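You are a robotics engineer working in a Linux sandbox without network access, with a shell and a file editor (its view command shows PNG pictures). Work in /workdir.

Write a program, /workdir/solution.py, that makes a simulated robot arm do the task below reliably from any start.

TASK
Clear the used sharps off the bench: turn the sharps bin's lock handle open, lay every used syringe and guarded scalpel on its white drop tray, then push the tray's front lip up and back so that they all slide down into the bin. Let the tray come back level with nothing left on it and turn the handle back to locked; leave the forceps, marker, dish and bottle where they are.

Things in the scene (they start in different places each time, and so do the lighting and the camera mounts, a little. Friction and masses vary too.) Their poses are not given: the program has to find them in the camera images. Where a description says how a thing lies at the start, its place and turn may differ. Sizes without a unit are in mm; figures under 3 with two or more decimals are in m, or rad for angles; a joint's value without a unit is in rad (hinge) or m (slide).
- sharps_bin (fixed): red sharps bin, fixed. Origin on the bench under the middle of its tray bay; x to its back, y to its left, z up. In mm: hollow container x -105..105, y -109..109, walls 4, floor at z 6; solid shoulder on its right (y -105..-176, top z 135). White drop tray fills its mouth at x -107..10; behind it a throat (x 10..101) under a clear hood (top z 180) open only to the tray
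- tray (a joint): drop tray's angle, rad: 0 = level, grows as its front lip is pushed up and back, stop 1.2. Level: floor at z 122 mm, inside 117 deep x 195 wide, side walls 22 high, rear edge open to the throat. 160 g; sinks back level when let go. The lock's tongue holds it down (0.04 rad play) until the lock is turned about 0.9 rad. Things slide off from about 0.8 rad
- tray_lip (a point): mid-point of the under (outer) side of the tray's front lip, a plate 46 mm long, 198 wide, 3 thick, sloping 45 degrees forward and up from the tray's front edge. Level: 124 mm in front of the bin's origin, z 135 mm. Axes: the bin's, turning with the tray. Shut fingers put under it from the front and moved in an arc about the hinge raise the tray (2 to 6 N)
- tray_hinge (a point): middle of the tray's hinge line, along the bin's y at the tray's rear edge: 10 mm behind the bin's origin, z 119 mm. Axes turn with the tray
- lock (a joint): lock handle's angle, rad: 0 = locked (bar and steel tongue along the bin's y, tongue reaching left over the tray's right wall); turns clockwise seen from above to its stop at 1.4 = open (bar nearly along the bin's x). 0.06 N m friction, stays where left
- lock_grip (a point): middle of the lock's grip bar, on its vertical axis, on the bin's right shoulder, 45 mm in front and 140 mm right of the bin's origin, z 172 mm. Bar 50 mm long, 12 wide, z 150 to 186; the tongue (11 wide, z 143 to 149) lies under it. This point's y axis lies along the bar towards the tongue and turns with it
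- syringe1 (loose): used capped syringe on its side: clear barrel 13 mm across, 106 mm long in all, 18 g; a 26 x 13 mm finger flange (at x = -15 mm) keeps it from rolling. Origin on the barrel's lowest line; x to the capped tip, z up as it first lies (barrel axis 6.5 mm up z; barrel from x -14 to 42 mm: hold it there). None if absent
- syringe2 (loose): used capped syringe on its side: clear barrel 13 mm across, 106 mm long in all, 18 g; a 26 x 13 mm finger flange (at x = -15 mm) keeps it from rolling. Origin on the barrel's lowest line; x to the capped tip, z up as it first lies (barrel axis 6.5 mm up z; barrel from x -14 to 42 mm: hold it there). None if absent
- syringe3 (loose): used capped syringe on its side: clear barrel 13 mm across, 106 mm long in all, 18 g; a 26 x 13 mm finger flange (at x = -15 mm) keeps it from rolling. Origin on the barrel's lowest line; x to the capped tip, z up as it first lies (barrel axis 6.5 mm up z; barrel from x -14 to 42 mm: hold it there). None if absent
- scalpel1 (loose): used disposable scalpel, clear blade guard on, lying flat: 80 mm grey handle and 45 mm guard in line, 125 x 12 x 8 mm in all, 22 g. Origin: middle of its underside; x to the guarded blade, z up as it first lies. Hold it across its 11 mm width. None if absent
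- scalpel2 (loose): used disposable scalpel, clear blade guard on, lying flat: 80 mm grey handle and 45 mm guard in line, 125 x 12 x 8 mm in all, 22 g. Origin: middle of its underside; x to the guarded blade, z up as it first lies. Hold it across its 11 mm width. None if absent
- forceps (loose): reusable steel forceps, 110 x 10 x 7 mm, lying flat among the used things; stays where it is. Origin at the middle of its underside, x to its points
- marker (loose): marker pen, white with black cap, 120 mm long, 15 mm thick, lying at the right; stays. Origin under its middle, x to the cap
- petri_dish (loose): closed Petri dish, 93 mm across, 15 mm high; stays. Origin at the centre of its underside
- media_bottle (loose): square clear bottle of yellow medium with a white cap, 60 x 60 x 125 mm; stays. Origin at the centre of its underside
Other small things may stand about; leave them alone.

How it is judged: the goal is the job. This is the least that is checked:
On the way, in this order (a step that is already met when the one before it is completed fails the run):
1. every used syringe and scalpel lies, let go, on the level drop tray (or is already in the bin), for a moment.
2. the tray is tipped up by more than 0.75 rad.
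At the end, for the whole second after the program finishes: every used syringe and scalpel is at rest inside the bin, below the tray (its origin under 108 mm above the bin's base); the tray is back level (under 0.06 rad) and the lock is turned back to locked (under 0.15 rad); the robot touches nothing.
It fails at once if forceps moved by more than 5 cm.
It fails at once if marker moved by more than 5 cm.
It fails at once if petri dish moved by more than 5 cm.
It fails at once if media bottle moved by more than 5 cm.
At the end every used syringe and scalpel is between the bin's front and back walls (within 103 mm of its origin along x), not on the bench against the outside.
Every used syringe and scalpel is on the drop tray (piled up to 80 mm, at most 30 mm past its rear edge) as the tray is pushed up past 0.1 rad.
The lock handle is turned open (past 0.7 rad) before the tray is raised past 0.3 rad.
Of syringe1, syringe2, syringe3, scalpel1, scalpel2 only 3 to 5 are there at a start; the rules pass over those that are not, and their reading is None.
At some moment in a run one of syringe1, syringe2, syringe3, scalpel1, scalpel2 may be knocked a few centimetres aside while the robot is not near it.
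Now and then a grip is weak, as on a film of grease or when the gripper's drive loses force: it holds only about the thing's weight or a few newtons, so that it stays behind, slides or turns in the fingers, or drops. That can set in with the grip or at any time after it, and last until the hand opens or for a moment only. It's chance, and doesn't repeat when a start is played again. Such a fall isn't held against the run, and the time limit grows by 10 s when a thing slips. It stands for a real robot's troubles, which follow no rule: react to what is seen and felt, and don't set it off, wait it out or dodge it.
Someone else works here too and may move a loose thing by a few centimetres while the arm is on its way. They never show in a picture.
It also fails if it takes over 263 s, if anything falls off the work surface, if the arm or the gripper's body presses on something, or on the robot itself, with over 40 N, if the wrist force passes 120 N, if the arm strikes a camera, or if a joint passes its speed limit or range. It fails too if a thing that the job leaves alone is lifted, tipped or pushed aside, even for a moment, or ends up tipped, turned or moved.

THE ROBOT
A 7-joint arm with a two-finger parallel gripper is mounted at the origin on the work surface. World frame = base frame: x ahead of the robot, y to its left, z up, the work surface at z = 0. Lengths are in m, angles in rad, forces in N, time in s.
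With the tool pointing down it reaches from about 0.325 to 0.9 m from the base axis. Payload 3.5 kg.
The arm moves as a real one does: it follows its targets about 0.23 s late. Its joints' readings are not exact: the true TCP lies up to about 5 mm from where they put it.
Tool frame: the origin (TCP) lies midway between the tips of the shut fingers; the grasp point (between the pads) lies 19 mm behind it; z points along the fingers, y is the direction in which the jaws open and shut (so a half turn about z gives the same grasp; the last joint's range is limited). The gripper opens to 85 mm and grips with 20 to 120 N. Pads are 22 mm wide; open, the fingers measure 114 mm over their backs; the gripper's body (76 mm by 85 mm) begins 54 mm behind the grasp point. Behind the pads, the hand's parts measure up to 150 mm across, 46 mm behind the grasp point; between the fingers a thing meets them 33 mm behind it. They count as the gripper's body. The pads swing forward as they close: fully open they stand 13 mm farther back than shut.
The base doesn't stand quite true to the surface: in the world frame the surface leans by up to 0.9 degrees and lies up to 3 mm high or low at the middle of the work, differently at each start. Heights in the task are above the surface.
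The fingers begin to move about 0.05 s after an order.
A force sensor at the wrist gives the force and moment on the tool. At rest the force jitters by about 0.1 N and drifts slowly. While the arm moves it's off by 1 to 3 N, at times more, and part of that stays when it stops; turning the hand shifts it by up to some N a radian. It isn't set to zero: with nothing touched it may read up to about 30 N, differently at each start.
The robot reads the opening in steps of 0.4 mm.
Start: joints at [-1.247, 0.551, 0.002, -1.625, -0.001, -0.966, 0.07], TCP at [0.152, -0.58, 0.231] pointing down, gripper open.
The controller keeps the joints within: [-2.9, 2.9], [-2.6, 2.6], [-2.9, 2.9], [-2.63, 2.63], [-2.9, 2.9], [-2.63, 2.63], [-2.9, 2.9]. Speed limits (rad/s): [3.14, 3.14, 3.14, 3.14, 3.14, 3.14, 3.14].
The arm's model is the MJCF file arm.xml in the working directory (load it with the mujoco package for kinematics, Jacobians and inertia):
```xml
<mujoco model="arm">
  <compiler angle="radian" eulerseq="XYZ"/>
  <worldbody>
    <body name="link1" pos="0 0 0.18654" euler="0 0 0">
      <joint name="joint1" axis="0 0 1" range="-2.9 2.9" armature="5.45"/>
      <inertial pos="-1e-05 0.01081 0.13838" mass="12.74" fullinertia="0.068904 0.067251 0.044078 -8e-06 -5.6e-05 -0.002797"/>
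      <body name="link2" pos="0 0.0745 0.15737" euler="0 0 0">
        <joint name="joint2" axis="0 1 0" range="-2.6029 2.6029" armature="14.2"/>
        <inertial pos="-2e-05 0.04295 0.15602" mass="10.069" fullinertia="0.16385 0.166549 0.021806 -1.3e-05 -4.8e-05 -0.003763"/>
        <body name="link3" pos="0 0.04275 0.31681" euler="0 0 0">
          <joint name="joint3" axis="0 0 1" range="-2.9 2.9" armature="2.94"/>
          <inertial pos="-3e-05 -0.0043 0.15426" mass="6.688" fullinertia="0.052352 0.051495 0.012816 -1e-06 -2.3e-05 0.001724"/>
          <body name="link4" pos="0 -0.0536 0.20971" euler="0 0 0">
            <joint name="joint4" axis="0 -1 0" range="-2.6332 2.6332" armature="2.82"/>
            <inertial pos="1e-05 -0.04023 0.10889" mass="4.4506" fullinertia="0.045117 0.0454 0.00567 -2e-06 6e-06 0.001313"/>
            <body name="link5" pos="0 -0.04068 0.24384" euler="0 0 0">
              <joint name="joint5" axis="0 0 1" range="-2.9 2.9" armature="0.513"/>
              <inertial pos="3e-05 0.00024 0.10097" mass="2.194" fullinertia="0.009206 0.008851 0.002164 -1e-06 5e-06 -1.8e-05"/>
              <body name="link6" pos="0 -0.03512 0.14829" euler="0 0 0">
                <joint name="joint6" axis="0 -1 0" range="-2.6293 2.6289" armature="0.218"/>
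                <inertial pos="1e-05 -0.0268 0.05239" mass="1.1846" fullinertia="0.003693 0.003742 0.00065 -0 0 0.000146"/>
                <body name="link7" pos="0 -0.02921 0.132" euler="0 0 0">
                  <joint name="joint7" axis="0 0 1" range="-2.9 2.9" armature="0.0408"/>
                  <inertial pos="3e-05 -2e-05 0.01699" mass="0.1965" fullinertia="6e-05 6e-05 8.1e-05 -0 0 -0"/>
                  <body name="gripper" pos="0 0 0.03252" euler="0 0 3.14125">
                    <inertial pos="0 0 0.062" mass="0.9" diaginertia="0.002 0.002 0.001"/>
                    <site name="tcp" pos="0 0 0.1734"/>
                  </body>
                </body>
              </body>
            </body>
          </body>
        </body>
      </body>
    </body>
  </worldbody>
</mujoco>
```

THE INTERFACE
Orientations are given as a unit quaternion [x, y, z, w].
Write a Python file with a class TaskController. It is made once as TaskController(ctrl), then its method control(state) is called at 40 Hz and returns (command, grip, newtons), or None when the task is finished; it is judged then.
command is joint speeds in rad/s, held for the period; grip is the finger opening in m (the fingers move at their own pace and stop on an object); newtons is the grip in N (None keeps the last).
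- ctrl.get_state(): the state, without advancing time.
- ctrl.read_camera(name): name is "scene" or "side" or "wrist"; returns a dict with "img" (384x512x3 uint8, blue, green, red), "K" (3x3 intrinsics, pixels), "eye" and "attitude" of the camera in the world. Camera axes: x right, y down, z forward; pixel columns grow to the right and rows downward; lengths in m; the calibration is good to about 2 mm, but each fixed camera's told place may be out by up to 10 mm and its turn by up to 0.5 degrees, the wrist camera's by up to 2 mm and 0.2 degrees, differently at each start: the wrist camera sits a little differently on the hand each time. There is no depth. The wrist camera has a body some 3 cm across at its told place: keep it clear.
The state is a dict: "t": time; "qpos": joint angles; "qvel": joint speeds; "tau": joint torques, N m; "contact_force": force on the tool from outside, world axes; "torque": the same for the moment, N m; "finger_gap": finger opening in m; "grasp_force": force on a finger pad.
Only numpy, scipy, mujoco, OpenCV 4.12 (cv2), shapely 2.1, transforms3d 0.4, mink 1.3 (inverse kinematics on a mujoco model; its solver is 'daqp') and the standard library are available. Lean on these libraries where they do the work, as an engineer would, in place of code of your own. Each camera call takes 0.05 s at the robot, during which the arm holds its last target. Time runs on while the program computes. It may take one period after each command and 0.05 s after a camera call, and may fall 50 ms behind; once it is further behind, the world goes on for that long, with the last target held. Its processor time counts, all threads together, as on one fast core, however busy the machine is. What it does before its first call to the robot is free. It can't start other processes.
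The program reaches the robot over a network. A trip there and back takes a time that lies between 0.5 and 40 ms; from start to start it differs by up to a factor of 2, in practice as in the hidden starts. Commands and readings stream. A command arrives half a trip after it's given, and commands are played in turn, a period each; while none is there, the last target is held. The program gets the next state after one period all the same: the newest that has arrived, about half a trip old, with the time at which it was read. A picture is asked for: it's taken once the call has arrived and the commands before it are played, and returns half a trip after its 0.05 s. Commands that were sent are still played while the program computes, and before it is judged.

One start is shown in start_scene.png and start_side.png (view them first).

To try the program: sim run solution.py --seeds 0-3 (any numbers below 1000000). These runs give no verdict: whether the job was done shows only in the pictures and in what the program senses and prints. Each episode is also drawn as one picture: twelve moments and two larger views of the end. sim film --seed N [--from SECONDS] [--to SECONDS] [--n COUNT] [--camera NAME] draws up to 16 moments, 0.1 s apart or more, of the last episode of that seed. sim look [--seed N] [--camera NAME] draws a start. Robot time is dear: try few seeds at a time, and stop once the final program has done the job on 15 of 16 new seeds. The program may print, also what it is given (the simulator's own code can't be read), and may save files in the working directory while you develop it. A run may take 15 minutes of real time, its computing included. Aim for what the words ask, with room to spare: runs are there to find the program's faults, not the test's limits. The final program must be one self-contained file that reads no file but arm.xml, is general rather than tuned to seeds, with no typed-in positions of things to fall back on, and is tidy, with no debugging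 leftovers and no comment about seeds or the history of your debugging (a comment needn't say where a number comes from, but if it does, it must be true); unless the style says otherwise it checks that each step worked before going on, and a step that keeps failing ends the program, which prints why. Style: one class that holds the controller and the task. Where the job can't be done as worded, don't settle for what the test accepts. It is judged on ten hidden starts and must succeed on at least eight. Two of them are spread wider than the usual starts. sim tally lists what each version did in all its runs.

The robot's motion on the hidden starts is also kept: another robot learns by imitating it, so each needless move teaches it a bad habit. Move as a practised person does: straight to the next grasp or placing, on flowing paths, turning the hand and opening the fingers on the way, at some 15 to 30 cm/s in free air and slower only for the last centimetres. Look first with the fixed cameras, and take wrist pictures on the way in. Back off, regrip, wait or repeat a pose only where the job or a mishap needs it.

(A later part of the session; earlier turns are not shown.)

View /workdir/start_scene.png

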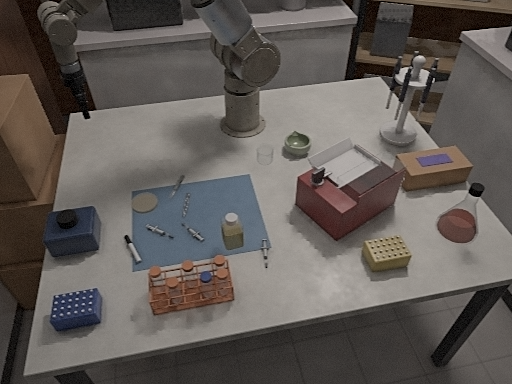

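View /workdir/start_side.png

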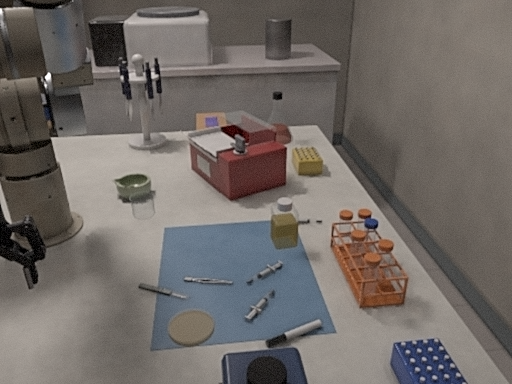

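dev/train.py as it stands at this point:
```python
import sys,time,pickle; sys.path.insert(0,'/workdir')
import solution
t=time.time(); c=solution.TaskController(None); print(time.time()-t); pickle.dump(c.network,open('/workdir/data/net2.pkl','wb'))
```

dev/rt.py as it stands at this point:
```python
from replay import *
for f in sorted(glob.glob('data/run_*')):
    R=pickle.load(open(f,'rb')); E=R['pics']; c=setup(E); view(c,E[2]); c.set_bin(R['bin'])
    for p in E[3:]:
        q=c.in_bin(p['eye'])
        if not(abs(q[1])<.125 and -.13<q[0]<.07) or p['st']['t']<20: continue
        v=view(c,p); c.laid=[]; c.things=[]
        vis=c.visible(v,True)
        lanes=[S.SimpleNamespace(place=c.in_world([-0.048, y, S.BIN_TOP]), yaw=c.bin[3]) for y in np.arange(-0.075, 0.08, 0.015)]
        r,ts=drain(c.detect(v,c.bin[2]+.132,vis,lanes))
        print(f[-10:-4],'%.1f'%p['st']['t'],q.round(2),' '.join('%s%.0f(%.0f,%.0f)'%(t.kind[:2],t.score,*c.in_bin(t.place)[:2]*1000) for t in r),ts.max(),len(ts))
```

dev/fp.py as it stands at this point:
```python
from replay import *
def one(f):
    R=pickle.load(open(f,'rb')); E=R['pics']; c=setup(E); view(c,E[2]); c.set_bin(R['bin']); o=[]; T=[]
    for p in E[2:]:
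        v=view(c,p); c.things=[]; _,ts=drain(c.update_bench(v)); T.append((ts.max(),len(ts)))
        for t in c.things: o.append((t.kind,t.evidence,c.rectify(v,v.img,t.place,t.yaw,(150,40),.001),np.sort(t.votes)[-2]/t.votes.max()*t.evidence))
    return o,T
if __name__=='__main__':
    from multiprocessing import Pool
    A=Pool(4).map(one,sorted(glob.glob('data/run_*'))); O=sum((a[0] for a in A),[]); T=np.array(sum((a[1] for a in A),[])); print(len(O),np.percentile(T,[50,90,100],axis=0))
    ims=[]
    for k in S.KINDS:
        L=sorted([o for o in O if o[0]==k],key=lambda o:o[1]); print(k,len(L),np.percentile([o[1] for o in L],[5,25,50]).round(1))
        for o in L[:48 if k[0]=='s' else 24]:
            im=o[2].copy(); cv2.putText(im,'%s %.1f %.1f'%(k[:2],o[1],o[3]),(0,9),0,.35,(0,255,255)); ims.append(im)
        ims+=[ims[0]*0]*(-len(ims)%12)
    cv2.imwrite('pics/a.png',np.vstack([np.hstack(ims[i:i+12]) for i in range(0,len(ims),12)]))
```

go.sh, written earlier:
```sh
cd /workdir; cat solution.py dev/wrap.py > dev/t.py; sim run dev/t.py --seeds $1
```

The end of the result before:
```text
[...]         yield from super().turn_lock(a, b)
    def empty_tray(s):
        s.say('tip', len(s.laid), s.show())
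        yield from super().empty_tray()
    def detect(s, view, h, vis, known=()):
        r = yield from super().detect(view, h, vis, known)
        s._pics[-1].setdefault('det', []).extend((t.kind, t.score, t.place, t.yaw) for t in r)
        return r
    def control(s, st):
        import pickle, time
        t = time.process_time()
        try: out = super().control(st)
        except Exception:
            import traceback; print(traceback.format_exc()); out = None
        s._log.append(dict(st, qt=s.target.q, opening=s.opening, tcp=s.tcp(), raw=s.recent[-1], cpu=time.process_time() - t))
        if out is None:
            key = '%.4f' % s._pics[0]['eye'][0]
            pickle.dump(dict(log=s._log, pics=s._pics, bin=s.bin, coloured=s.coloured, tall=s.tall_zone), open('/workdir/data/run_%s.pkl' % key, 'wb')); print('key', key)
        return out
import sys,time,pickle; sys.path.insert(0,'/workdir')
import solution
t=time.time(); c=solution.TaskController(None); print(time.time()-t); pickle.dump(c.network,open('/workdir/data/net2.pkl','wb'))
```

```bash
cd /workdir; sed -n 790,868p solution.py; OPENBLAS_NUM_THREADS=1 python dev/train.py; ls -la data/net2.pkl; cd dev; python touch.py | tail -12; python rt.py | tail -15; python fp.py | tail
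```

```text
            self.fill(mask, self.project(on_hand, finger * [1, side, 1]), 0)
        mask[333:] = 0
        return mask

    def share_visible(self, view, visible, thing):
        return self.rectify(view, visible, thing.place, thing.yaw, (55, 6), 0.002).mean()

    def detect(self, view, height, visible, known=()):
        """The long thin things lying on a level plane: bar-shaped blemishes, named and placed by the network."""
        ray = view.axes @ [0, -0.1, 1]
        centre = view.eye + ray * (height - view.eye[2]) / ray[2]
        size = (SCAN_SIZE, SCAN_SIZE)
        top = self.rectify(view, view.img, centre, 0, size, SCAN_CELL)
        ground = cv2.medianBlur(top, 21)
        blemish = np.maximum.reduce(cv2.split(cv2.absdiff(top, ground))) / (cv2.cvtColor(ground, cv2.COLOR_BGR2GRAY) + np.float32(20))
        blemish = np.clip((blemish - 0.025) / 0.09, 0, 1) * self.rectify(view, visible, centre, 0, size, SCAN_CELL)
        to_cells = lambda points: (points - centre)[..., :2] / SCAN_CELL + (SCAN_SIZE - 1) / 2
        found = []
        for second_scan in (False, True):  # the second is for things that touch those found in the first
            yield
            guesses = self.find_bars(blemish, centre)
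            if second_scan:
                guesses = [g for g in guesses if any(self.distance_from(t, g.place) < 0.05 for t in found)][:6]
            else:
                guesses = [*known, *guesses[:16]]
            guesses = [g for g in guesses if self.share_visible(view, visible, g) > 0.6]
            for count, guess in enumerate(guesses):
                if count % 4 == 2:
                    yield
                if any(self.overlaps(t, guess, 0.007) and t.score > CERTAIN for t in found):
                    continue
                seen = self.classify(view, np.r_[guess.place[:2], height], guess.yaw)
                if seen.score > SEEN and self.share_visible(view, visible, seen) > 0.85:
                    found.append(seen)
            for thing in found:
                outline = self.grid((-0.062, 0.062), (-0.008, 0.008), [0])
                self.fill(blemish, to_cells(self.transform([*thing.place, thing.yaw], outline)), 0)
        kept = []
        for seen in sorted(found, key=lambda t: -t.score):
            if not any(self.overlaps(t, seen, 0.016 if t.kind == "marker" else 0.010) for t in kept):
                kept.append(seen)
        return kept

    def find_bars(self, blemish, centre):
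        """Rough poses of the bar-shaped patches in a scan, strongest first."""
        spectrum = cv2.dft(blemish)
        bars = np.array([cv2.idft(cv2.mulSpectrums(spectrum, bar, 0), flags=cv2.DFT_REAL_OUTPUT | cv2.DFT_SCALE)
                         for bar in self.bar_spectra])
        best = bars.max(axis=0)
        peaks = np.argwhere((best >= cv2.dilate(best, np.ones((9, 9)))) & (best > 0.22))
        return [SimpleNamespace(place=centre + SCAN_CELL * np.r_[np.array([column, row]) - (SCAN_SIZE - 1) / 2, 0],
                                yaw=SCAN_ANGLES[bars[:, row, column].argmax()])
                for row, column in sorted(peaks, key=lambda peak: -best[tuple(peak)])[:30]]

    def overlaps(self, thing, other, distance):
        return self.distance_from(thing, other.place) < distance and abs(np.sin(thing.yaw - other.yaw)) < 0.25

    def classify(self, view, place, yaw):
        """Slides the network's window round a guess; returns the best fitting kind and its pose."""
        hidden, hidden_bias, output, output_bias = self.network
        turns, slide_x, slide_y = (-0.07, 0, 0.07), 11, 4
        odds = []
        for turn in turns:
            patch = self.rectify(view, view.img, place, yaw + turn, (PATCH_W + 4 * slide_x, PATCH_H + 4 * slide_y), 0.001)
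            windows = sliding_window_view(self.features(patch), (PATCH_H // 2, PATCH_W // 2, 4))
            logits = np.maximum(windows.reshape(-1, len(hidden)) @ hidden + hidden_bias, 0) @ output + output_bias
            odds.append((logits[:, :-1] - logits[:, -1:]).reshape(*windows.shape[:2], len(KINDS), 2))
        odds = np.moveaxis(odds, 3, 0)
        scores = odds.max(axis=(1, 2, 3, 4))

        def as_kind(kind):
            flipped = odds[kind].argmax() % 2
            weights = softmax(odds[kind, ..., flipped])
            turn, row, column = ((weights * index).sum() for index in np.indices(weights.shape))
            angle = yaw + np.interp(turn, range(3), turns)
            middle = self.transform([*place, angle], [0.002 * (column - slide_x), 0.002 * (row - slide_y), 0])
            return SimpleNamespace(key=object(), kind=KINDS[kind], score=scores[kind], scores=scores, place=middle,
                                   yaw=(angle + flipped * np.pi + np.pi) % (2 * np.pi) - np.pi)

34.17006230354309
-rw-r--r-- 1 agent agent 1293101 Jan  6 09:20 data/net2.pkl
beside 43 moved >1.5 0.98 >4 0.98 | other >1.5 1.00 | false 0.02
tee 39 moved >1.5 0.95 >4 0.92 | other >1.5 1.00 | false 0.00
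cross 43 moved >1.5 0.91 >4 0.84 | other >1.5 1.00 | false 0.00
1.4842 64.1 [-0.06 -0.08  0.4 ] sc6(-46,98) fo3(-54,83) 16.0 9
1.4846 45.9 [-0.08 -0.03  0.35] sc12(-43,34) sc11(-44,-66) sy10(-54,67) sy8(-53,0) sy8(-54,-33) sc4(-50,96) fo2(30,-54) 17.0 11
1.4846 51.3 [-0.06 -0.06  0.4 ] fo5(-48,91) fo4(-14,-176) sc2(-41,103) 16.0 10
1.4862 47.7 [-0.07 -0.04  0.35] sc11(-38,-64) sc10(-39,-31) sy8(-48,2) sy6(-42,62) sy4(-45,81) fo3(-39,99) 18.0 11
1.4862 48.7 [-0.03 -0.01  0.4 ] sy10(-48,3) sc10(-38,-63) sc8(-39,-31) sy7(-45,82) sc5(-48,104) sy4(-43,63) sc3(-49,-101) sy2(-48,-8) fo2(15,1) 18.0 11
1.4862 49.7 [ 0.06 -0.09  0.4 ] sc6(-37,-66) sy6(-45,65) fo2(45,-168) 17.0 11
1.4862 50.9 [-0.11 -0.12  0.41]  17.0 9
1.4862 52.2 [-0.1   0.06  0.41] sy2(-86,1) 17.0 10
1.4862 56.7 [-0.12 -0.12  0.41]  17.0 5
1.4862 57.9 [ 0.02 -0.02  0.4 ] sc10(-38,-63) sy9(-47,3) sc8(-39,-31) sy6(-44,64) sy5(-45,82) fo4(-50,-111) sc2(-51,105) 17.0 11
1.4862 65.2 [-0.06 -0.07  0.4 ]  17.0 9
1.4940 35.3 [-0.07 -0.04  0.34] sc14(-42,34) sc11(-42,-32) sy9(-52,2) 17.0 11
1.4940 40.7 [-0.05 -0.08  0.4 ] ma10(19,46) fo2(-45,-170) 16.0 11
1.5099 37.7 [-0.07  0.04  0.34] sc14(-44,-31) sc10(-42,35) sy7(-53,-1) sy5(-54,67) sc4(-49,100) 17.0 10
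1.5099 43.1 [-0.06 -0.06  0.4 ] sc6(-47,103) fo4(-46,-105) sc4(17,-56) fo2(19,53) 17.0 11
555 [[18.  6.]
 [20.  8.]
 [27.  8.]]
syringe 250 [5.  7.4 8.4]
scalpel 167 [3.3 5.9 7.8]
forceps 107 [5.7 7.9 8.8]
marker 31 [1.9 4.1 7.6]
```

```bash
cd /workdir; OPENBLAS_NUM_THREADS=1 python dev/replay.py 2>&1 | tail -20; sh dev/go.sh 12-15
```

```text
1.4642.pkl True [ 0.5131  0.1818 -0.0013  0.4612] 0.013 [ 8. 13.  8. 12. 16. 16. 13.] ma22 sy48 sy29 sc27 fo41 sc37 sy29
     scalpel [ 0.6644 -0.2257  0.005 ] clr 0.016 -0.005 -0.2 0 -0.59 0.001
1.4668.pkl True [ 0.6433  0.1339 -0.0048  0.4068] 0.013 [ 8. 14. 13.  4. 16. 16. 13. 10.] ma25 fo24 sy35 sy12 sc18 sc20
     syringe [0.4953 0.0104 0.005 ] clr 0.022 0.002 -0.55 0 -0.02 0.003
     scalpel [ 0.5293 -0.101   0.005 ] clr 0.012 -0.017 0 0 0.29 0.001
1.4692.pkl True [0.5492 0.1832 0.001  0.4012] 0.013 [ 8. 14.  8. 16. 16. 16. 10.] fo36 ma18 sy35 sc51 sc28
     scalpel [ 0.6479 -0.1259  0.005 ] clr 0.013 -0.017 -0.2 0 -0.37 0.002
1.4717.pkl True [ 0.5215  0.2977 -0.0018  0.6274] 0.013 [ 8. 14.  8. 16. 16. 13.  9.] fo34 sc45 ma17 sc26 sy37 sy52 sy29
1.4775.pkl True [ 0.5332  0.2912 -0.0023  0.5095] 0.013 [ 8. 14. 16. 16. 16.  4.  5.] fo36 sy43 ma17 sy23 sc26 sy29 sc29
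1.4793.pkl True [ 0.5794  0.2007 -0.0034  0.7397] 0.013 [ 8. 14.  8. 16. 16. 16.  5.] fo32 sy39 ma16 sc27 sc23
1.4828.pkl True [ 0.4897  0.2712 -0.0024  0.4478] 0.013 [ 9. 15.  4. 17. 17.  9. 15.] ma26 fo26 sy38 sy32 fo2 sy22 sc41 sc20 fo2
1.4829.pkl True [ 0.5756  0.2439 -0.0012  0.5411] 0.013 [ 9. 15.  9. 17. 16.  8. 10.] ma37 sy34 sy31 sc42 sc45 fo24 sy31
1.4842.pkl True [ 0.4718  0.3015 -0.0024  0.4266] 0.013 [ 8. 15. 12. 16. 17. 16. 14.] sy30 ma19 fo26 sy44 sy60 sc26 sc33
1.4846.pkl True [ 0.5235  0.2564 -0.008   0.7122] 0.013 [ 9. 14.  8. 13. 16. 16.  8. 10.] sy38 sc41 ma14 sc28 sy35 fo36 sy28
1.4862.pkl True [ 0.4817  0.322  -0.006   0.7749] 0.013 [ 8. 10. 17.  4.  9.] sc25 fo13 sc46 sy33 sy28 sy45
1.4940.pkl True [ 0.4698  0.2684 -0.0028  0.423 ] 0.013 [ 8. 14.  8. 17. 16. 13. 13.] ma25 fo25 sc24 sc24 sy22
     syringe [ 0.7099 -0.0304  0.005 ] clr 0.018 0.002 -0.55 0 0.08 0.002
1.5004.pkl True [ 0.4916  0.3164 -0.0033  0.492 ] 0.013 [ 8. 15. 12. 16. 16. 12. 14.] sy27 ma8 sy41 sc25 sy17 fo29 sc38
     syringe [ 0.6516 -0.2178  0.005 ] clr 0.011 0.002 0 0 -1.94 0.001
1.5099.pkl True [ 0.5731  0.2014 -0.0058  0.7151] 0.013 [ 9. 15.  4. 16. 16. 16.  4. 10.] sy47 sc38 fo44 sc36 sy30
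seed 12: ran (54.81 s)
  peaks (forces smoothed over 0.04 s; joint_speed as a share of its limit): {'wrist_N': 38.2, 'joint_speed': 0.48}; upsets: ['syringe2 knocked at 14.6 s']
  printed:
    3.53 lock [ 0.5132  0.1818 -0.0014  0.4595] sy(0.335,-0.318,-2.55|51) ma(0.634,-0.464,2.97|21) fo(0.408,-0.119,-0.02|41) sc(0.663,-0.227,2.53|31) sy(0.587,-0.254,2.10|20) sc(0.468,-0.216,2.38|28) sy(0.588,-0.079,1.30|29)
    6.66 transfer syringe [ 0.5881 -0.0789  0.005 ] sy(0.335,-0.318,-2.55|51) ma(0.634,-0.464,2.97|21) fo(0.408,-0.119,-0.02|41) sc(0.663,-0.227,2.53|31) sy(0.587,-0.254,2.10|20) sc(0.468,-0.216,2.38|28) sy(0.588,-0.079,1.30|29)
    9.93  pick True gap 0.0115 clr 0.023 hold 0.002 pitch 0.00 roll 0.00 yaw -1.84 h 0.0017 exp 0.0000
    13.35 transfer syringe [ 0.5868 -0.2538  0.005 ] 
    17.23  pick True gap 0.0100 clr 0.018 hold 0.002 pitch 0.00 roll 0.00 yaw -0.92 h 0.0111 exp 0.0015
    20.48 transfer syringe [ 0.3375 -0.316   0.0065] 
    25.45  pick True gap 0.0115 clr 0.030 hold 0.002 pitch 0.00 roll 0.00 yaw 0.61 h 0.0013 exp 0.0057
    28.38 transfer scalpel [ 0.4671 -0.2116  0.009 ] 
    32.58  pick True gap 0.0100 clr 0.030 hold -0.005 pitch 0.00 roll 0.00 yaw -0.77 h 0.0017 exp 0.0029
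    35.51 transfer scalpel [ 0.6658 -0.2238  0.0064] 
    40.75  pick True gap 0.0100 clr 0.009 hold -0.005 pitch -0.20 roll 0.00 yaw -1.02 h 0.0027 exp 0.0115
    44.58 tip 5 ma(0.634,-0.464,2.97|21) fo(0.408,-0.118,-0.00|91)
    50.00 lock [ 0.513   0.1818 -0.0016  0.4583] 
    Done: 5 sharps tipped into the bin, tray level and locked.
    key 1.4642
seed 13: ran (58.48 s)
  peaks (forces smoothed over 0.04 s; joint_speed as a share of its limit): {'wrist_N': 23.35, 'joint_speed': 0.53}; upsets: ['syringe1 was moved 32 mm at 9.2 s', 'syringe1 knocked at 50.4 s']
  printed:
    3.83 lock [ 0.4919  0.3166 -0.0029  0.4879] sy(0.412,-0.428,-0.19|26) sc(0.576,-0.220,-2.37|26) sy(0.397,-0.192,-0.92|32) ma(0.655,-0.488,2.42|5) sy(0.651,-0.218,1.20|15) fo(0.575,-0.130,0.31|28) sc(0.540,-0.024,0.55|28)
    7.22 transfer syringe [ 0.3966 -0.1919  0.005 ] sy(0.412,-0.428,-0.19|26) sc(0.576,-0.220,-2.37|26) sy(0.397,-0.192,-0.92|32) ma(0.655,-0.488,2.42|5) sy(0.651,-0.218,1.20|15) fo(0.575,-0.130,0.31|28) sc(0.540,-0.024,0.55|28)
    11.33  pick True gap 0.0115 clr 0.030 hold 0.002 pitch 0.00 roll 0.00 yaw -0.95 h 0.0016 exp 0.0000
    14.36 transfer syringe [ 0.6514 -0.218   0.005 ] 
    19.38  pick True gap 0.0115 clr 0.016 hold 0.002 pitch 0.00 roll 0.00 yaw 1.19 h -0.0011 exp 0.0013
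    22.93 transfer syringe [ 0.4116 -0.4281  0.005 ] 
    28.31  pick True gap 0.0115 clr 0.030 hold 0.002 pitch 0.00 roll 0.00 yaw -0.22 h 0.0002 exp 0.0009
    32.08 transfer scalpel [ 0.5417 -0.0192  0.0055] 
    35.97  pick True gap 0.0100 clr 0.030 hold -0.005 pitch 0.00 roll 0.00 yaw 0.53 h 0.0009 exp 0.0008
    39.07 transfer scalpel [ 0.579  -0.2213  0.0053] 
    43.90  pick True gap 0.0100 clr 0.030 hold -0.005 pitch 0.00 roll 0.00 yaw 0.76 h -0.0004 exp -0.0003
    48.12 tip 5 ma(0.660,-0.490,2.46|12) fo(0.579,-0.129,0.30|143)
    53.46 lock [ 0.4919  0.3167 -0.0031  0.4965] 
    Done: 5 sharps tipped into the bin, tray level and locked.
    key 1.5004
seed 14: ran (38.83 s)
  peaks (forces smoothed over 0.04 s; joint_speed as a share of its limit): {'wrist_N': 20.97, 'joint_speed': 0.64}
  printed:
    3.76 lock [ 0.5798  0.2007 -0.0035  0.7389] sy(0.369,-0.369,-0.49|36) fo(0.583,-0.327,-0.67|30) ma(0.622,-0.463,2.71|17) sc(0.529,-0.110,-1.00|18) sc(0.509,-0.214,2.68|18)
    6.86 transfer syringe [ 0.3691 -0.3693  0.005 ] sy(0.369,-0.369,-0.49|36) fo(0.583,-0.327,-0.67|30) ma(0.622,-0.463,2.71|17) sc(0.529,-0.110,-1.00|18) sc(0.509,-0.214,2.68|18)
    11.47  pick True gap 0.0115 clr 0.030 hold 0.002 pitch 0.00 roll 0.00 yaw -0.50 h 0.0006 exp 0.0000
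    14.68 transfer scalpel [ 0.5281 -0.1072  0.005 ] 
    18.41  pick True gap 0.0100 clr 0.030 hold -0.005 pitch 0.00 roll 0.00 yaw 2.13 h 0.0001 exp 0.0004
    20.83 transfer scalpel [ 0.5085 -0.2094  0.005 ] 
    24.99  pick True gap 0.0100 clr 0.030 hold -0.005 pitch 0.00 roll 0.00 yaw -0.46 h 0.0007 exp 0.0003
    28.75 tip 3 fo(0.582,-0.328,-0.67|49) ma(0.622,-0.463,2.71|17)
    34.10 lock [ 0.5798  0.2007 -0.0039  0.7421] 
    Done: 3 sharps tipped into the bin, tray level and locked.
    key 1.4793
seed 15: ran (43.93 s)
  peaks (forces smoothed over 0.04 s; joint_speed as a share of its limit): {'wrist_N': 34.8, 'joint_speed': 0.68}; upsets: ['scalpel1 knocked at 34.4 s']
  printed:
    3.62 lock [ 0.6431  0.1345 -0.0051  0.4055] ma(0.618,-0.449,3.13|28) fo(0.427,-0.304,-0.27|20) sy(0.531,-0.279,1.53|29) sc(0.530,-0.100,0.29|13) sy(0.495,0.011,-0.01|6) sc(0.642,-0.148,1.46|16)
    7.00 transfer syringe [0.4954 0.011  0.005 ] ma(0.618,-0.449,3.13|28) fo(0.427,-0.304,-0.27|20) sy(0.531,-0.279,1.53|29) sc(0.530,-0.100,0.29|13) sy(0.495,0.011,-0.01|6) sc(0.642,-0.148,1.46|16)
    Missed the syringe; looking again.
    12.71  pick False gap 0.0302 clr 0.020 hold 0.002 pitch -0.55 roll 0.00 yaw -0.05 h 9.0000 exp 0.0057
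    12.71 transfer syringe [ 0.531  -0.2789  0.005 ] ma(0.618,-0.449,3.13|28) fo(0.427,-0.304,-0.27|20) sy(0.531,-0.279,1.53|29) sc(0.528,-0.104,0.30|37) sy(0.494,0.004,-0.05|17) sc(0.639,-0.151,1.46|25)
    17.00  pick True gap 0.0115 clr 0.030 hold 0.002 pitch 0.00 roll 0.00 yaw 1.53 h -0.0048 exp 0.0000
    19.75 transfer scalpel [ 0.524  -0.1053  0.005 ] 
    23.21  pick True gap 0.0100 clr 0.012 hold -0.017 pitch 0.00 roll 0.00 yaw 0.29 h -0.0026 exp -0.0042
    25.66 transfer scalpel [ 0.6388 -0.1509  0.0008] 
    29.84  pick True gap 0.0100 clr 0.022 hold -0.005 pitch 0.00 roll 0.00 yaw -1.71 h -0.0031 exp -0.0032
    32.97 transfer syringe [0.4928 0.0074 0.0008] ma(0.615,-0.445,-3.11|34) fo(0.423,-0.308,-0.28|28) sy(0.493,0.007,-0.06|34)
    36.10  pick True gap 0.0100 clr 0.019 hold 0.002 pitch -0.55 roll 0.00 yaw -0.11 h 0.0033 exp 0.0040
    The syringe slipped out of the fingers; looking for it.
    38.98  looked [0.548  0.1606 0.1586] ma(0.615,-0.445,-3.11|34) fo(0.423,-0.308,-0.28|28) laid 3
    40.91  looked [0.4706 0.0236 0.0001] ma(0.615,-0.445,-3.11|34) fo(0.422,-0.304,-0.25|33) laid 3
    40.91 tip 3 ma(0.615,-0.445,-3.11|34) fo(0.422,-0.304,-0.25|33)
    Stopped at 42.6 s: the tray doesn't give way
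    key 1.4668
seed 12 drawn, picture: /workdir/pics/film_53_12.png
seed 13 drawn, picture: /workdir/pics/film_53_13.png
seed 14 drawn, picture: /workdir/pics/film_53_14.png
seed 15 drawn, picture: /workdir/pics/film_53_15.png
4 run
```

```bash
cd /workdir; sim film --seed 15 --from 35 --to 42.6 --n 16; cat dev/show.py dev/log.py; cd dev; python log.py 1.4668 10 12.2 4;  python log.py 1.4668 35 38 2
```

View /workdir/pics/film_53_15.png

```text
picture: /workdir/pics/part_3_15.png
from util import *
import sys
R=pickle.load(open('/workdir/data/run_%s.pkl'%sys.argv[1],'rb'))
t0,t1=(float(sys.argv[2]),float(sys.argv[3])) if len(sys.argv)>2 else (0,999)
ims=[]
for c in R['pics']:
    if not t0<=c['st']['t']<=t1: continue
    im=c['img'].copy(); cv2.putText(im,'%.1f'%c['st']['t'],(3,18),0,.6,(0,255,255),2)
    for k,s,p,a in c.get('det',[]):
        d=np.array([np.cos(a),np.sin(a),0])*.06; u=proj(c,np.array([p-d,p+d,p])).astype(int)
        for q in u[:2]: cv2.circle(im,tuple(q),2,(0,255,0),-1)
        cv2.putText(im,'%s%.0f'%(k[:2],s),tuple(u[2]+[10,-10]),0,.5,(0,0,255),1)
    ims.append(im)
n=4 if len(ims)<=16 else 5 if len(ims)<=25 else 6
ims+=[ims[0]*0]*(-len(ims)%n)
cv2.imwrite('/workdir/pics/a.png',np.vstack([np.hstack(ims[i:i+n]) for i in range(0,len(ims),n)]))
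from util import *
import sys
np.set_printoptions(precision=4,suppress=True,linewidth=200)
R=pickle.load(open('/workdir/data/run_%s.pkl'%sys.argv[1],'rb')); b=R['bin']
c,s=np.cos(b[3]),np.sin(b[3])
L=[l for l in R['log'] if float(sys.argv[2])<=l['t']<=float(sys.argv[3])]
for l in L[::int(sys.argv[4])]:
    print('%.2f'%l['t'],l['tcp'],(l['tcp']-b[:3])@np.array([[c,-s,0],[s,c,0],[0,0,1]]),(l['contact_force']-L[0]['contact_force']).round(1),'%.4f %.3f %.1f'%(l['finger_gap'],l['opening'],l['grasp_force']),'%.0f'%(l['cpu']*1000))
10.01 [0.4868 0.0046 0.0237] [-0.1925 -0.0538  0.0235] [0. 0. 0.] 0.0279 0.028 0.0 0
10.11 [0.4889 0.0044 0.0199] [-0.1906 -0.0549  0.0197] [-1.5 -1.4  1.5] 0.0279 0.028 0.0 0
10.21 [0.4905 0.0042 0.0168] [-0.1892 -0.0556  0.0166] [-1.  -1.4  0.5] 0.0279 0.028 0.0 0
10.31 [0.4914 0.0041 0.0143] [-0.1884 -0.0561  0.0142] [-1.3 -0.9  0.4] 0.0279 0.028 0.0 0
10.41 [0.4918 0.0041 0.0125] [-0.1881 -0.0562  0.0124] [-1.1 -0.9  0.3] 0.0279 0.028 0.0 0
10.51 [0.4919 0.0041 0.0111] [-0.188  -0.0563  0.0109] [-0.9 -1.   1.4] 0.0279 0.028 0.0 0
10.61 [0.4919 0.0041 0.0097] [-0.1879 -0.0563  0.0096] [-1.  -0.7  0.8] 0.0279 0.028 0.0 0
10.71 [0.492  0.0041 0.0084] [-0.1879 -0.0563  0.0083] [-0.5 -1.   0.6] 0.0279 0.028 0.0 0
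10.81 [0.492  0.004  0.0072] [-0.1879 -0.0563  0.007 ] [-0.6 -0.9  0.7] 0.0279 0.028 0.0 0
10.91 [0.492 0.004 0.006] [-0.1879 -0.0563  0.0058] [-0.8 -0.8  0.4] 0.0279 0.028 0.0 0
11.01 [0.492  0.004  0.0047] [-0.1879 -0.0564  0.0046] [-0.9 -0.4  0.4] 0.0279 0.028 0.0 0
11.11 [0.492  0.004  0.0035] [-0.1879 -0.0564  0.0034] [-1.1 -0.8  0.6] 0.0279 0.028 0.0 0
11.21 [0.4921 0.004  0.0027] [-0.1879 -0.0564  0.0026] [-4.1  1.   9.6] 0.0279 0.028 4.2 0
11.31 [0.4921 0.004  0.0026] [-0.1878 -0.0565  0.0024] [-7.8  2.1 17.2] 0.0279 0.000 8.2 0
11.41 [0.4926 0.0046 0.0033] [-0.1871 -0.0561  0.0031] [-0.8  0.1  1.2] 0.0227 0.000 29.4 0
11.51 [0.4923 0.0037 0.004 ] [-0.1877 -0.0568  0.0039] [-0.7 -1.6  1.1] 0.0223 0.030 29.3 0
11.61 [0.4925 0.0038 0.0045] [-0.1875 -0.0568  0.0043] [-0.7 -0.8  0.8] 0.0283 0.030 0.0 0
11.71 [0.4925 0.0038 0.0047] [-0.1875 -0.0568  0.0045] [-0.9 -0.9  0.6] 0.0302 0.030 0.0 0
11.81 [0.4923 0.0039 0.0055] [-0.1877 -0.0566  0.0053] [-0.2 -1.2  0.2] 0.0302 0.030 0.0 0
11.91 [0.489  0.0035 0.0095] [-0.1908 -0.0557  0.0093] [-1.6 -1.6  0. ] 0.0302 0.030 0.0 0
12.01 [0.4832 0.0046 0.0186] [-0.1958 -0.0524  0.0184] [-1.8 -1.4  0.5] 0.0302 0.030 0.0 0
12.11 [0.476  0.0049 0.0319] [-0.2023 -0.0494  0.0318] [-1.4 -1.   0.7] 0.0302 0.030 0.0 0
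35.00 [0.4748 0.0112 0.0474] [-0.201  -0.0431  0.0472] [0. 0. 0.] 0.0279 0.028 0.0 0
35.05 [0.4781 0.0109 0.0416] [-0.198  -0.0446  0.0415] [ 0.3 -0.7 -0.5] 0.0279 0.028 0.0 0
35.10 [0.4806 0.0103 0.0365] [-0.196  -0.0461  0.0363] [ 0.8 -1.2 -0. ] 0.0279 0.028 0.0 1
35.15 [0.4823 0.0094 0.0318] [-0.1948 -0.0476  0.0316] [-0.5 -0.9  0.5] 0.0279 0.028 0.0 0
35.20 [0.4838 0.0086 0.0278] [-0.1937 -0.049   0.0276] [-0.7 -1.8  0.3] 0.0279 0.028 0.0 1
35.25 [0.4852 0.008  0.0244] [-0.1926 -0.0501  0.0243] [-0.2 -1.6 -1.1] 0.0279 0.028 0.0 1
35.30 [0.4865 0.0075 0.0216] [-0.1916 -0.0511  0.0215] [-0.  -1.5 -0. ] 0.0279 0.028 0.0 0
35.35 [0.4877 0.0071 0.0193] [-0.1906 -0.0519  0.0191] [-0.4 -1.3  0.6] 0.0279 0.028 0.0 0
35.40 [0.4887 0.0068 0.0173] [-0.1898 -0.0525  0.0172] [ 0.5 -0.3  0.4] 0.0279 0.028 0.0 0
35.45 [0.4897 0.0066 0.0155] [-0.189  -0.0531  0.0154] [ 1.4 -0.3 -0.1] 0.0279 0.028 0.0 0
35.50 [0.4906 0.0064 0.0139] [-0.1883 -0.0536  0.0138] [ 0.5 -0.5  0.1] 0.0279 0.028 0.1 0
35.55 [0.4913 0.0063 0.0125] [-0.1876 -0.054   0.0124] [ 0.8 -0.6  0.8] 0.0279 0.028 0.2 0
35.60 [0.492  0.0062 0.0113] [-0.1871 -0.0544  0.0111] [ 0.7 -0.1  1.5] 0.0279 0.028 0.4 0
35.65 [0.4924 0.0061 0.0103] [-0.1867 -0.0547  0.0101] [ 0.6 -1.1  1.8] 0.0279 0.028 0.6 0
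35.70 [0.4928 0.0059 0.0094] [-0.1864 -0.0549  0.0093] [ 0.8 -1.5  2.6] 0.0279 0.028 0.9 0
35.75 [0.4931 0.0058 0.0087] [-0.1862 -0.0551  0.0086] [ 0.7 -1.6  3.7] 0.0279 0.028 1.2 0
35.80 [0.4932 0.0057 0.0081] [-0.1861 -0.0553  0.0079] [ 0.7 -1.1  5.1] 0.0279 0.028 1.5 0
35.85 [0.4932 0.0057 0.0076] [-0.1861 -0.0553  0.0075] [ 1.1 -1.1  4.6] 0.0279 0.000 1.6 0
35.90 [0.4928 0.0057 0.008 ] [-0.1865 -0.0551  0.0079] [ 0.5 -0.7  0.8] 0.0255 0.000 0.3 0
35.95 [0.4922 0.0058 0.0087] [-0.187  -0.0548  0.0085] [-1.2 -0.9  0.5] 0.0183 0.000 0.0 0
36.00 [0.493  0.0061 0.0098] [-0.1862 -0.0549  0.0096] [-0.3 -0.6  1.2] 0.0111 0.000 18.1 0
36.05 [0.4932 0.006  0.0106] [-0.186  -0.055   0.0104] [ 0.2 -0.6  0.6] 0.0100 0.000 29.1 0
36.10 [0.4932 0.006  0.0109] [-0.186  -0.0551  0.0107] [ 0.3 -0.5  0.4] 0.0100 0.000 29.2 3
36.15 [0.4932 0.0059 0.011 ] [-0.186  -0.0551  0.0109] [ 0.  -0.7  0.3] 0.0100 0.000 29.3 0
36.20 [0.4932 0.0059 0.011 ] [-0.1861 -0.0551  0.0109] [-0.1 -0.6  0.4] 0.0100 0.000 29.3 0
36.25 [0.4932 0.0059 0.0111] [-0.1861 -0.0551  0.011 ] [-0.2 -0.9  0.4] 0.0100 0.000 29.3 0
36.30 [0.493  0.006  0.0117] [-0.1862 -0.055   0.0115] [ 0.4 -0.8 -0.1] 0.0100 0.000 29.4 0
36.35 [0.4919 0.0058 0.0131] [-0.1873 -0.0547  0.0129] [ 0.7 -1.9  1. ] 0.0100 0.000 29.4 0
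36.40 [0.4898 0.0057 0.0156] [-0.1893 -0.054   0.0154] [ 0.1 -1.3  0.1] 0.0100 0.000 29.4 0
36.45 [0.4868 0.0065 0.0196] [-0.1917 -0.052   0.0195] [ 0.4 -1.8 -1.2] 0.0100 0.000 29.4 0
36.50 [0.4831 0.0075 0.0258] [-0.1948 -0.0497  0.0256] [-0.6 -2.  -0.9] 0.0100 0.000 29.5 0
36.55 [0.4789 0.0085 0.0337] [-0.1982 -0.0471  0.0336] [-0.1 -1.6 -1.3] 0.0100 0.000 29.4 0
36.60 [0.4743 0.0102 0.0431] [-0.2018 -0.0438  0.0429] [ 0.3 -1.7 -1.3] 0.0100 0.000 29.4 0
36.65 [0.4699 0.0129 0.0537] [-0.2048 -0.0396  0.0536] [-2.  -1.  -0.1] 0.0100 0.000 29.4 0
36.70 [0.466  0.0166 0.0653] [-0.2069 -0.0347  0.0652] [-0.3 -0.3 -0.1] 0.0100 0.000 29.4 0
36.75 [0.463  0.0214 0.0773] [-0.2079 -0.0291  0.0772] [-1.  -1.1 -0.3] 0.0100 0.000 29.4 0
36.80 [0.461  0.0273 0.0894] [-0.2074 -0.0228  0.0893] [-1.6 -0.8 -0.4] 0.0100 0.000 29.4 0
36.85 [0.4596 0.034  0.1011] [-0.2061 -0.0161  0.101 ] [-2.7 -2.1  0. ] 0.0100 0.000 29.4 0
36.90 [0.4595 0.0415 0.1124] [-0.2032 -0.0092  0.1122] [-1.1 -2.3 -1.7] 0.0100 0.000 29.4 0
36.95 [0.4612 0.0497 0.1231] [-0.1985 -0.0023  0.123 ] [-1.5 -2.2 -0. ] 0.0100 0.000 29.4 0
37.00 [0.4639 0.0589 0.133 ] [-0.1924  0.0052  0.1328] [-0.5 -2.7  0.6] 0.0100 0.000 29.4 0
37.05 [0.4677 0.0691 0.1418] [-0.185   0.013   0.1417] [-0.5 -0.9  0.8] 0.0100 0.000 29.4 0
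37.10 [0.4706 0.0789 0.1488] [-0.1784  0.0209  0.1487] [-4.  -2.  -0.2] 0.0100 0.000 34.6 0
37.15 [0.475  0.0888 0.1551] [-0.1705  0.0283  0.1549] [-5.  -3.8 -0.1] 0.0100 0.000 35.0 0
37.20 [0.4811 0.0991 0.1607] [-0.1609  0.0354  0.1606] [-6.  -2.4 -0.4] 0.0100 0.000 34.8 0
37.25 [0.4901 0.1104 0.1664] [-0.1482  0.0423  0.1662] [-0.6 -1.9 -2.7] 0.0100 0.000 34.3 0
37.30 [0.4989 0.1207 0.1704] [-0.1361  0.0484  0.1702] [-2.  -1.7 -1.1] 0.0100 0.000 32.9 0
37.35 [0.5079 0.13   0.1728] [-0.1242  0.0535  0.1727] [-1.4 -3.7 -0.1] 0.0100 0.000 34.9 0
37.40 [0.5165 0.138  0.1737] [-0.1132  0.0575  0.1736] [-2.6 -2.9 -0.7] 0.0100 0.000 34.5 0
37.45 [0.5246 0.1447 0.1734] [-0.1031  0.0604  0.1732] [-3.9 -2.6 -0.9] 0.0100 0.000 34.2 1
37.50 [0.5328 0.1505 0.172 ] [-0.0933  0.0626  0.1718] [ 1.  -0.7  1.3] 0.0096 0.000 33.7 0
37.55 [0.5391 0.1549 0.1686] [-0.0857  0.0642  0.1685] [ 1.3 -1.1  0.3] 0.0088 0.000 30.4 0
37.60 [0.5438 0.158  0.1637] [-0.0802  0.0653  0.1635] [ 0.  -1.3  0.7] 0.0072 0.000 27.3 0
37.65 [0.548  0.1606 0.1586] [-0.0754  0.066   0.1584] [-0.5 -1.6  2. ] 0.0036 0.028 19.1 2
37.70 [0.5515 0.1626 0.1537] [-0.0714  0.0665  0.1536] [-0.1 -1.1  0. ] 0.0000 0.028 0.0 0
37.75 [0.5549 0.164  0.1496] [-0.0677  0.0664  0.1494] [-0.3 -1.9  0.3] 0.0060 0.028 0.0 0
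37.80 [0.557  0.1654 0.146 ] [-0.0652  0.067   0.1459] [-0.6 -1.5  0. ] 0.0135 0.028 0.0 0
37.85 [0.5577 0.1664 0.1438] [-0.0641  0.0675  0.1437] [-0.5 -1.5 -1.5] 0.0211 0.028 0.0 0
37.90 [0.5575 0.1665 0.1439] [-0.0643  0.0677  0.1437] [ 0.4 -0.6 -0.3] 0.0275 0.028 0.0 0
37.95 [0.5555 0.1657 0.146 ] [-0.0665  0.0679  0.1459] [-0.3 -0.3 -0.8] 0.0279 0.028 0.0 1
38.00 [0.5524 0.1645 0.1509] [-0.0698  0.0679  0.1508] [ 0.8 -1.5 -1.3] 0.0279 0.028 0.0 0
```

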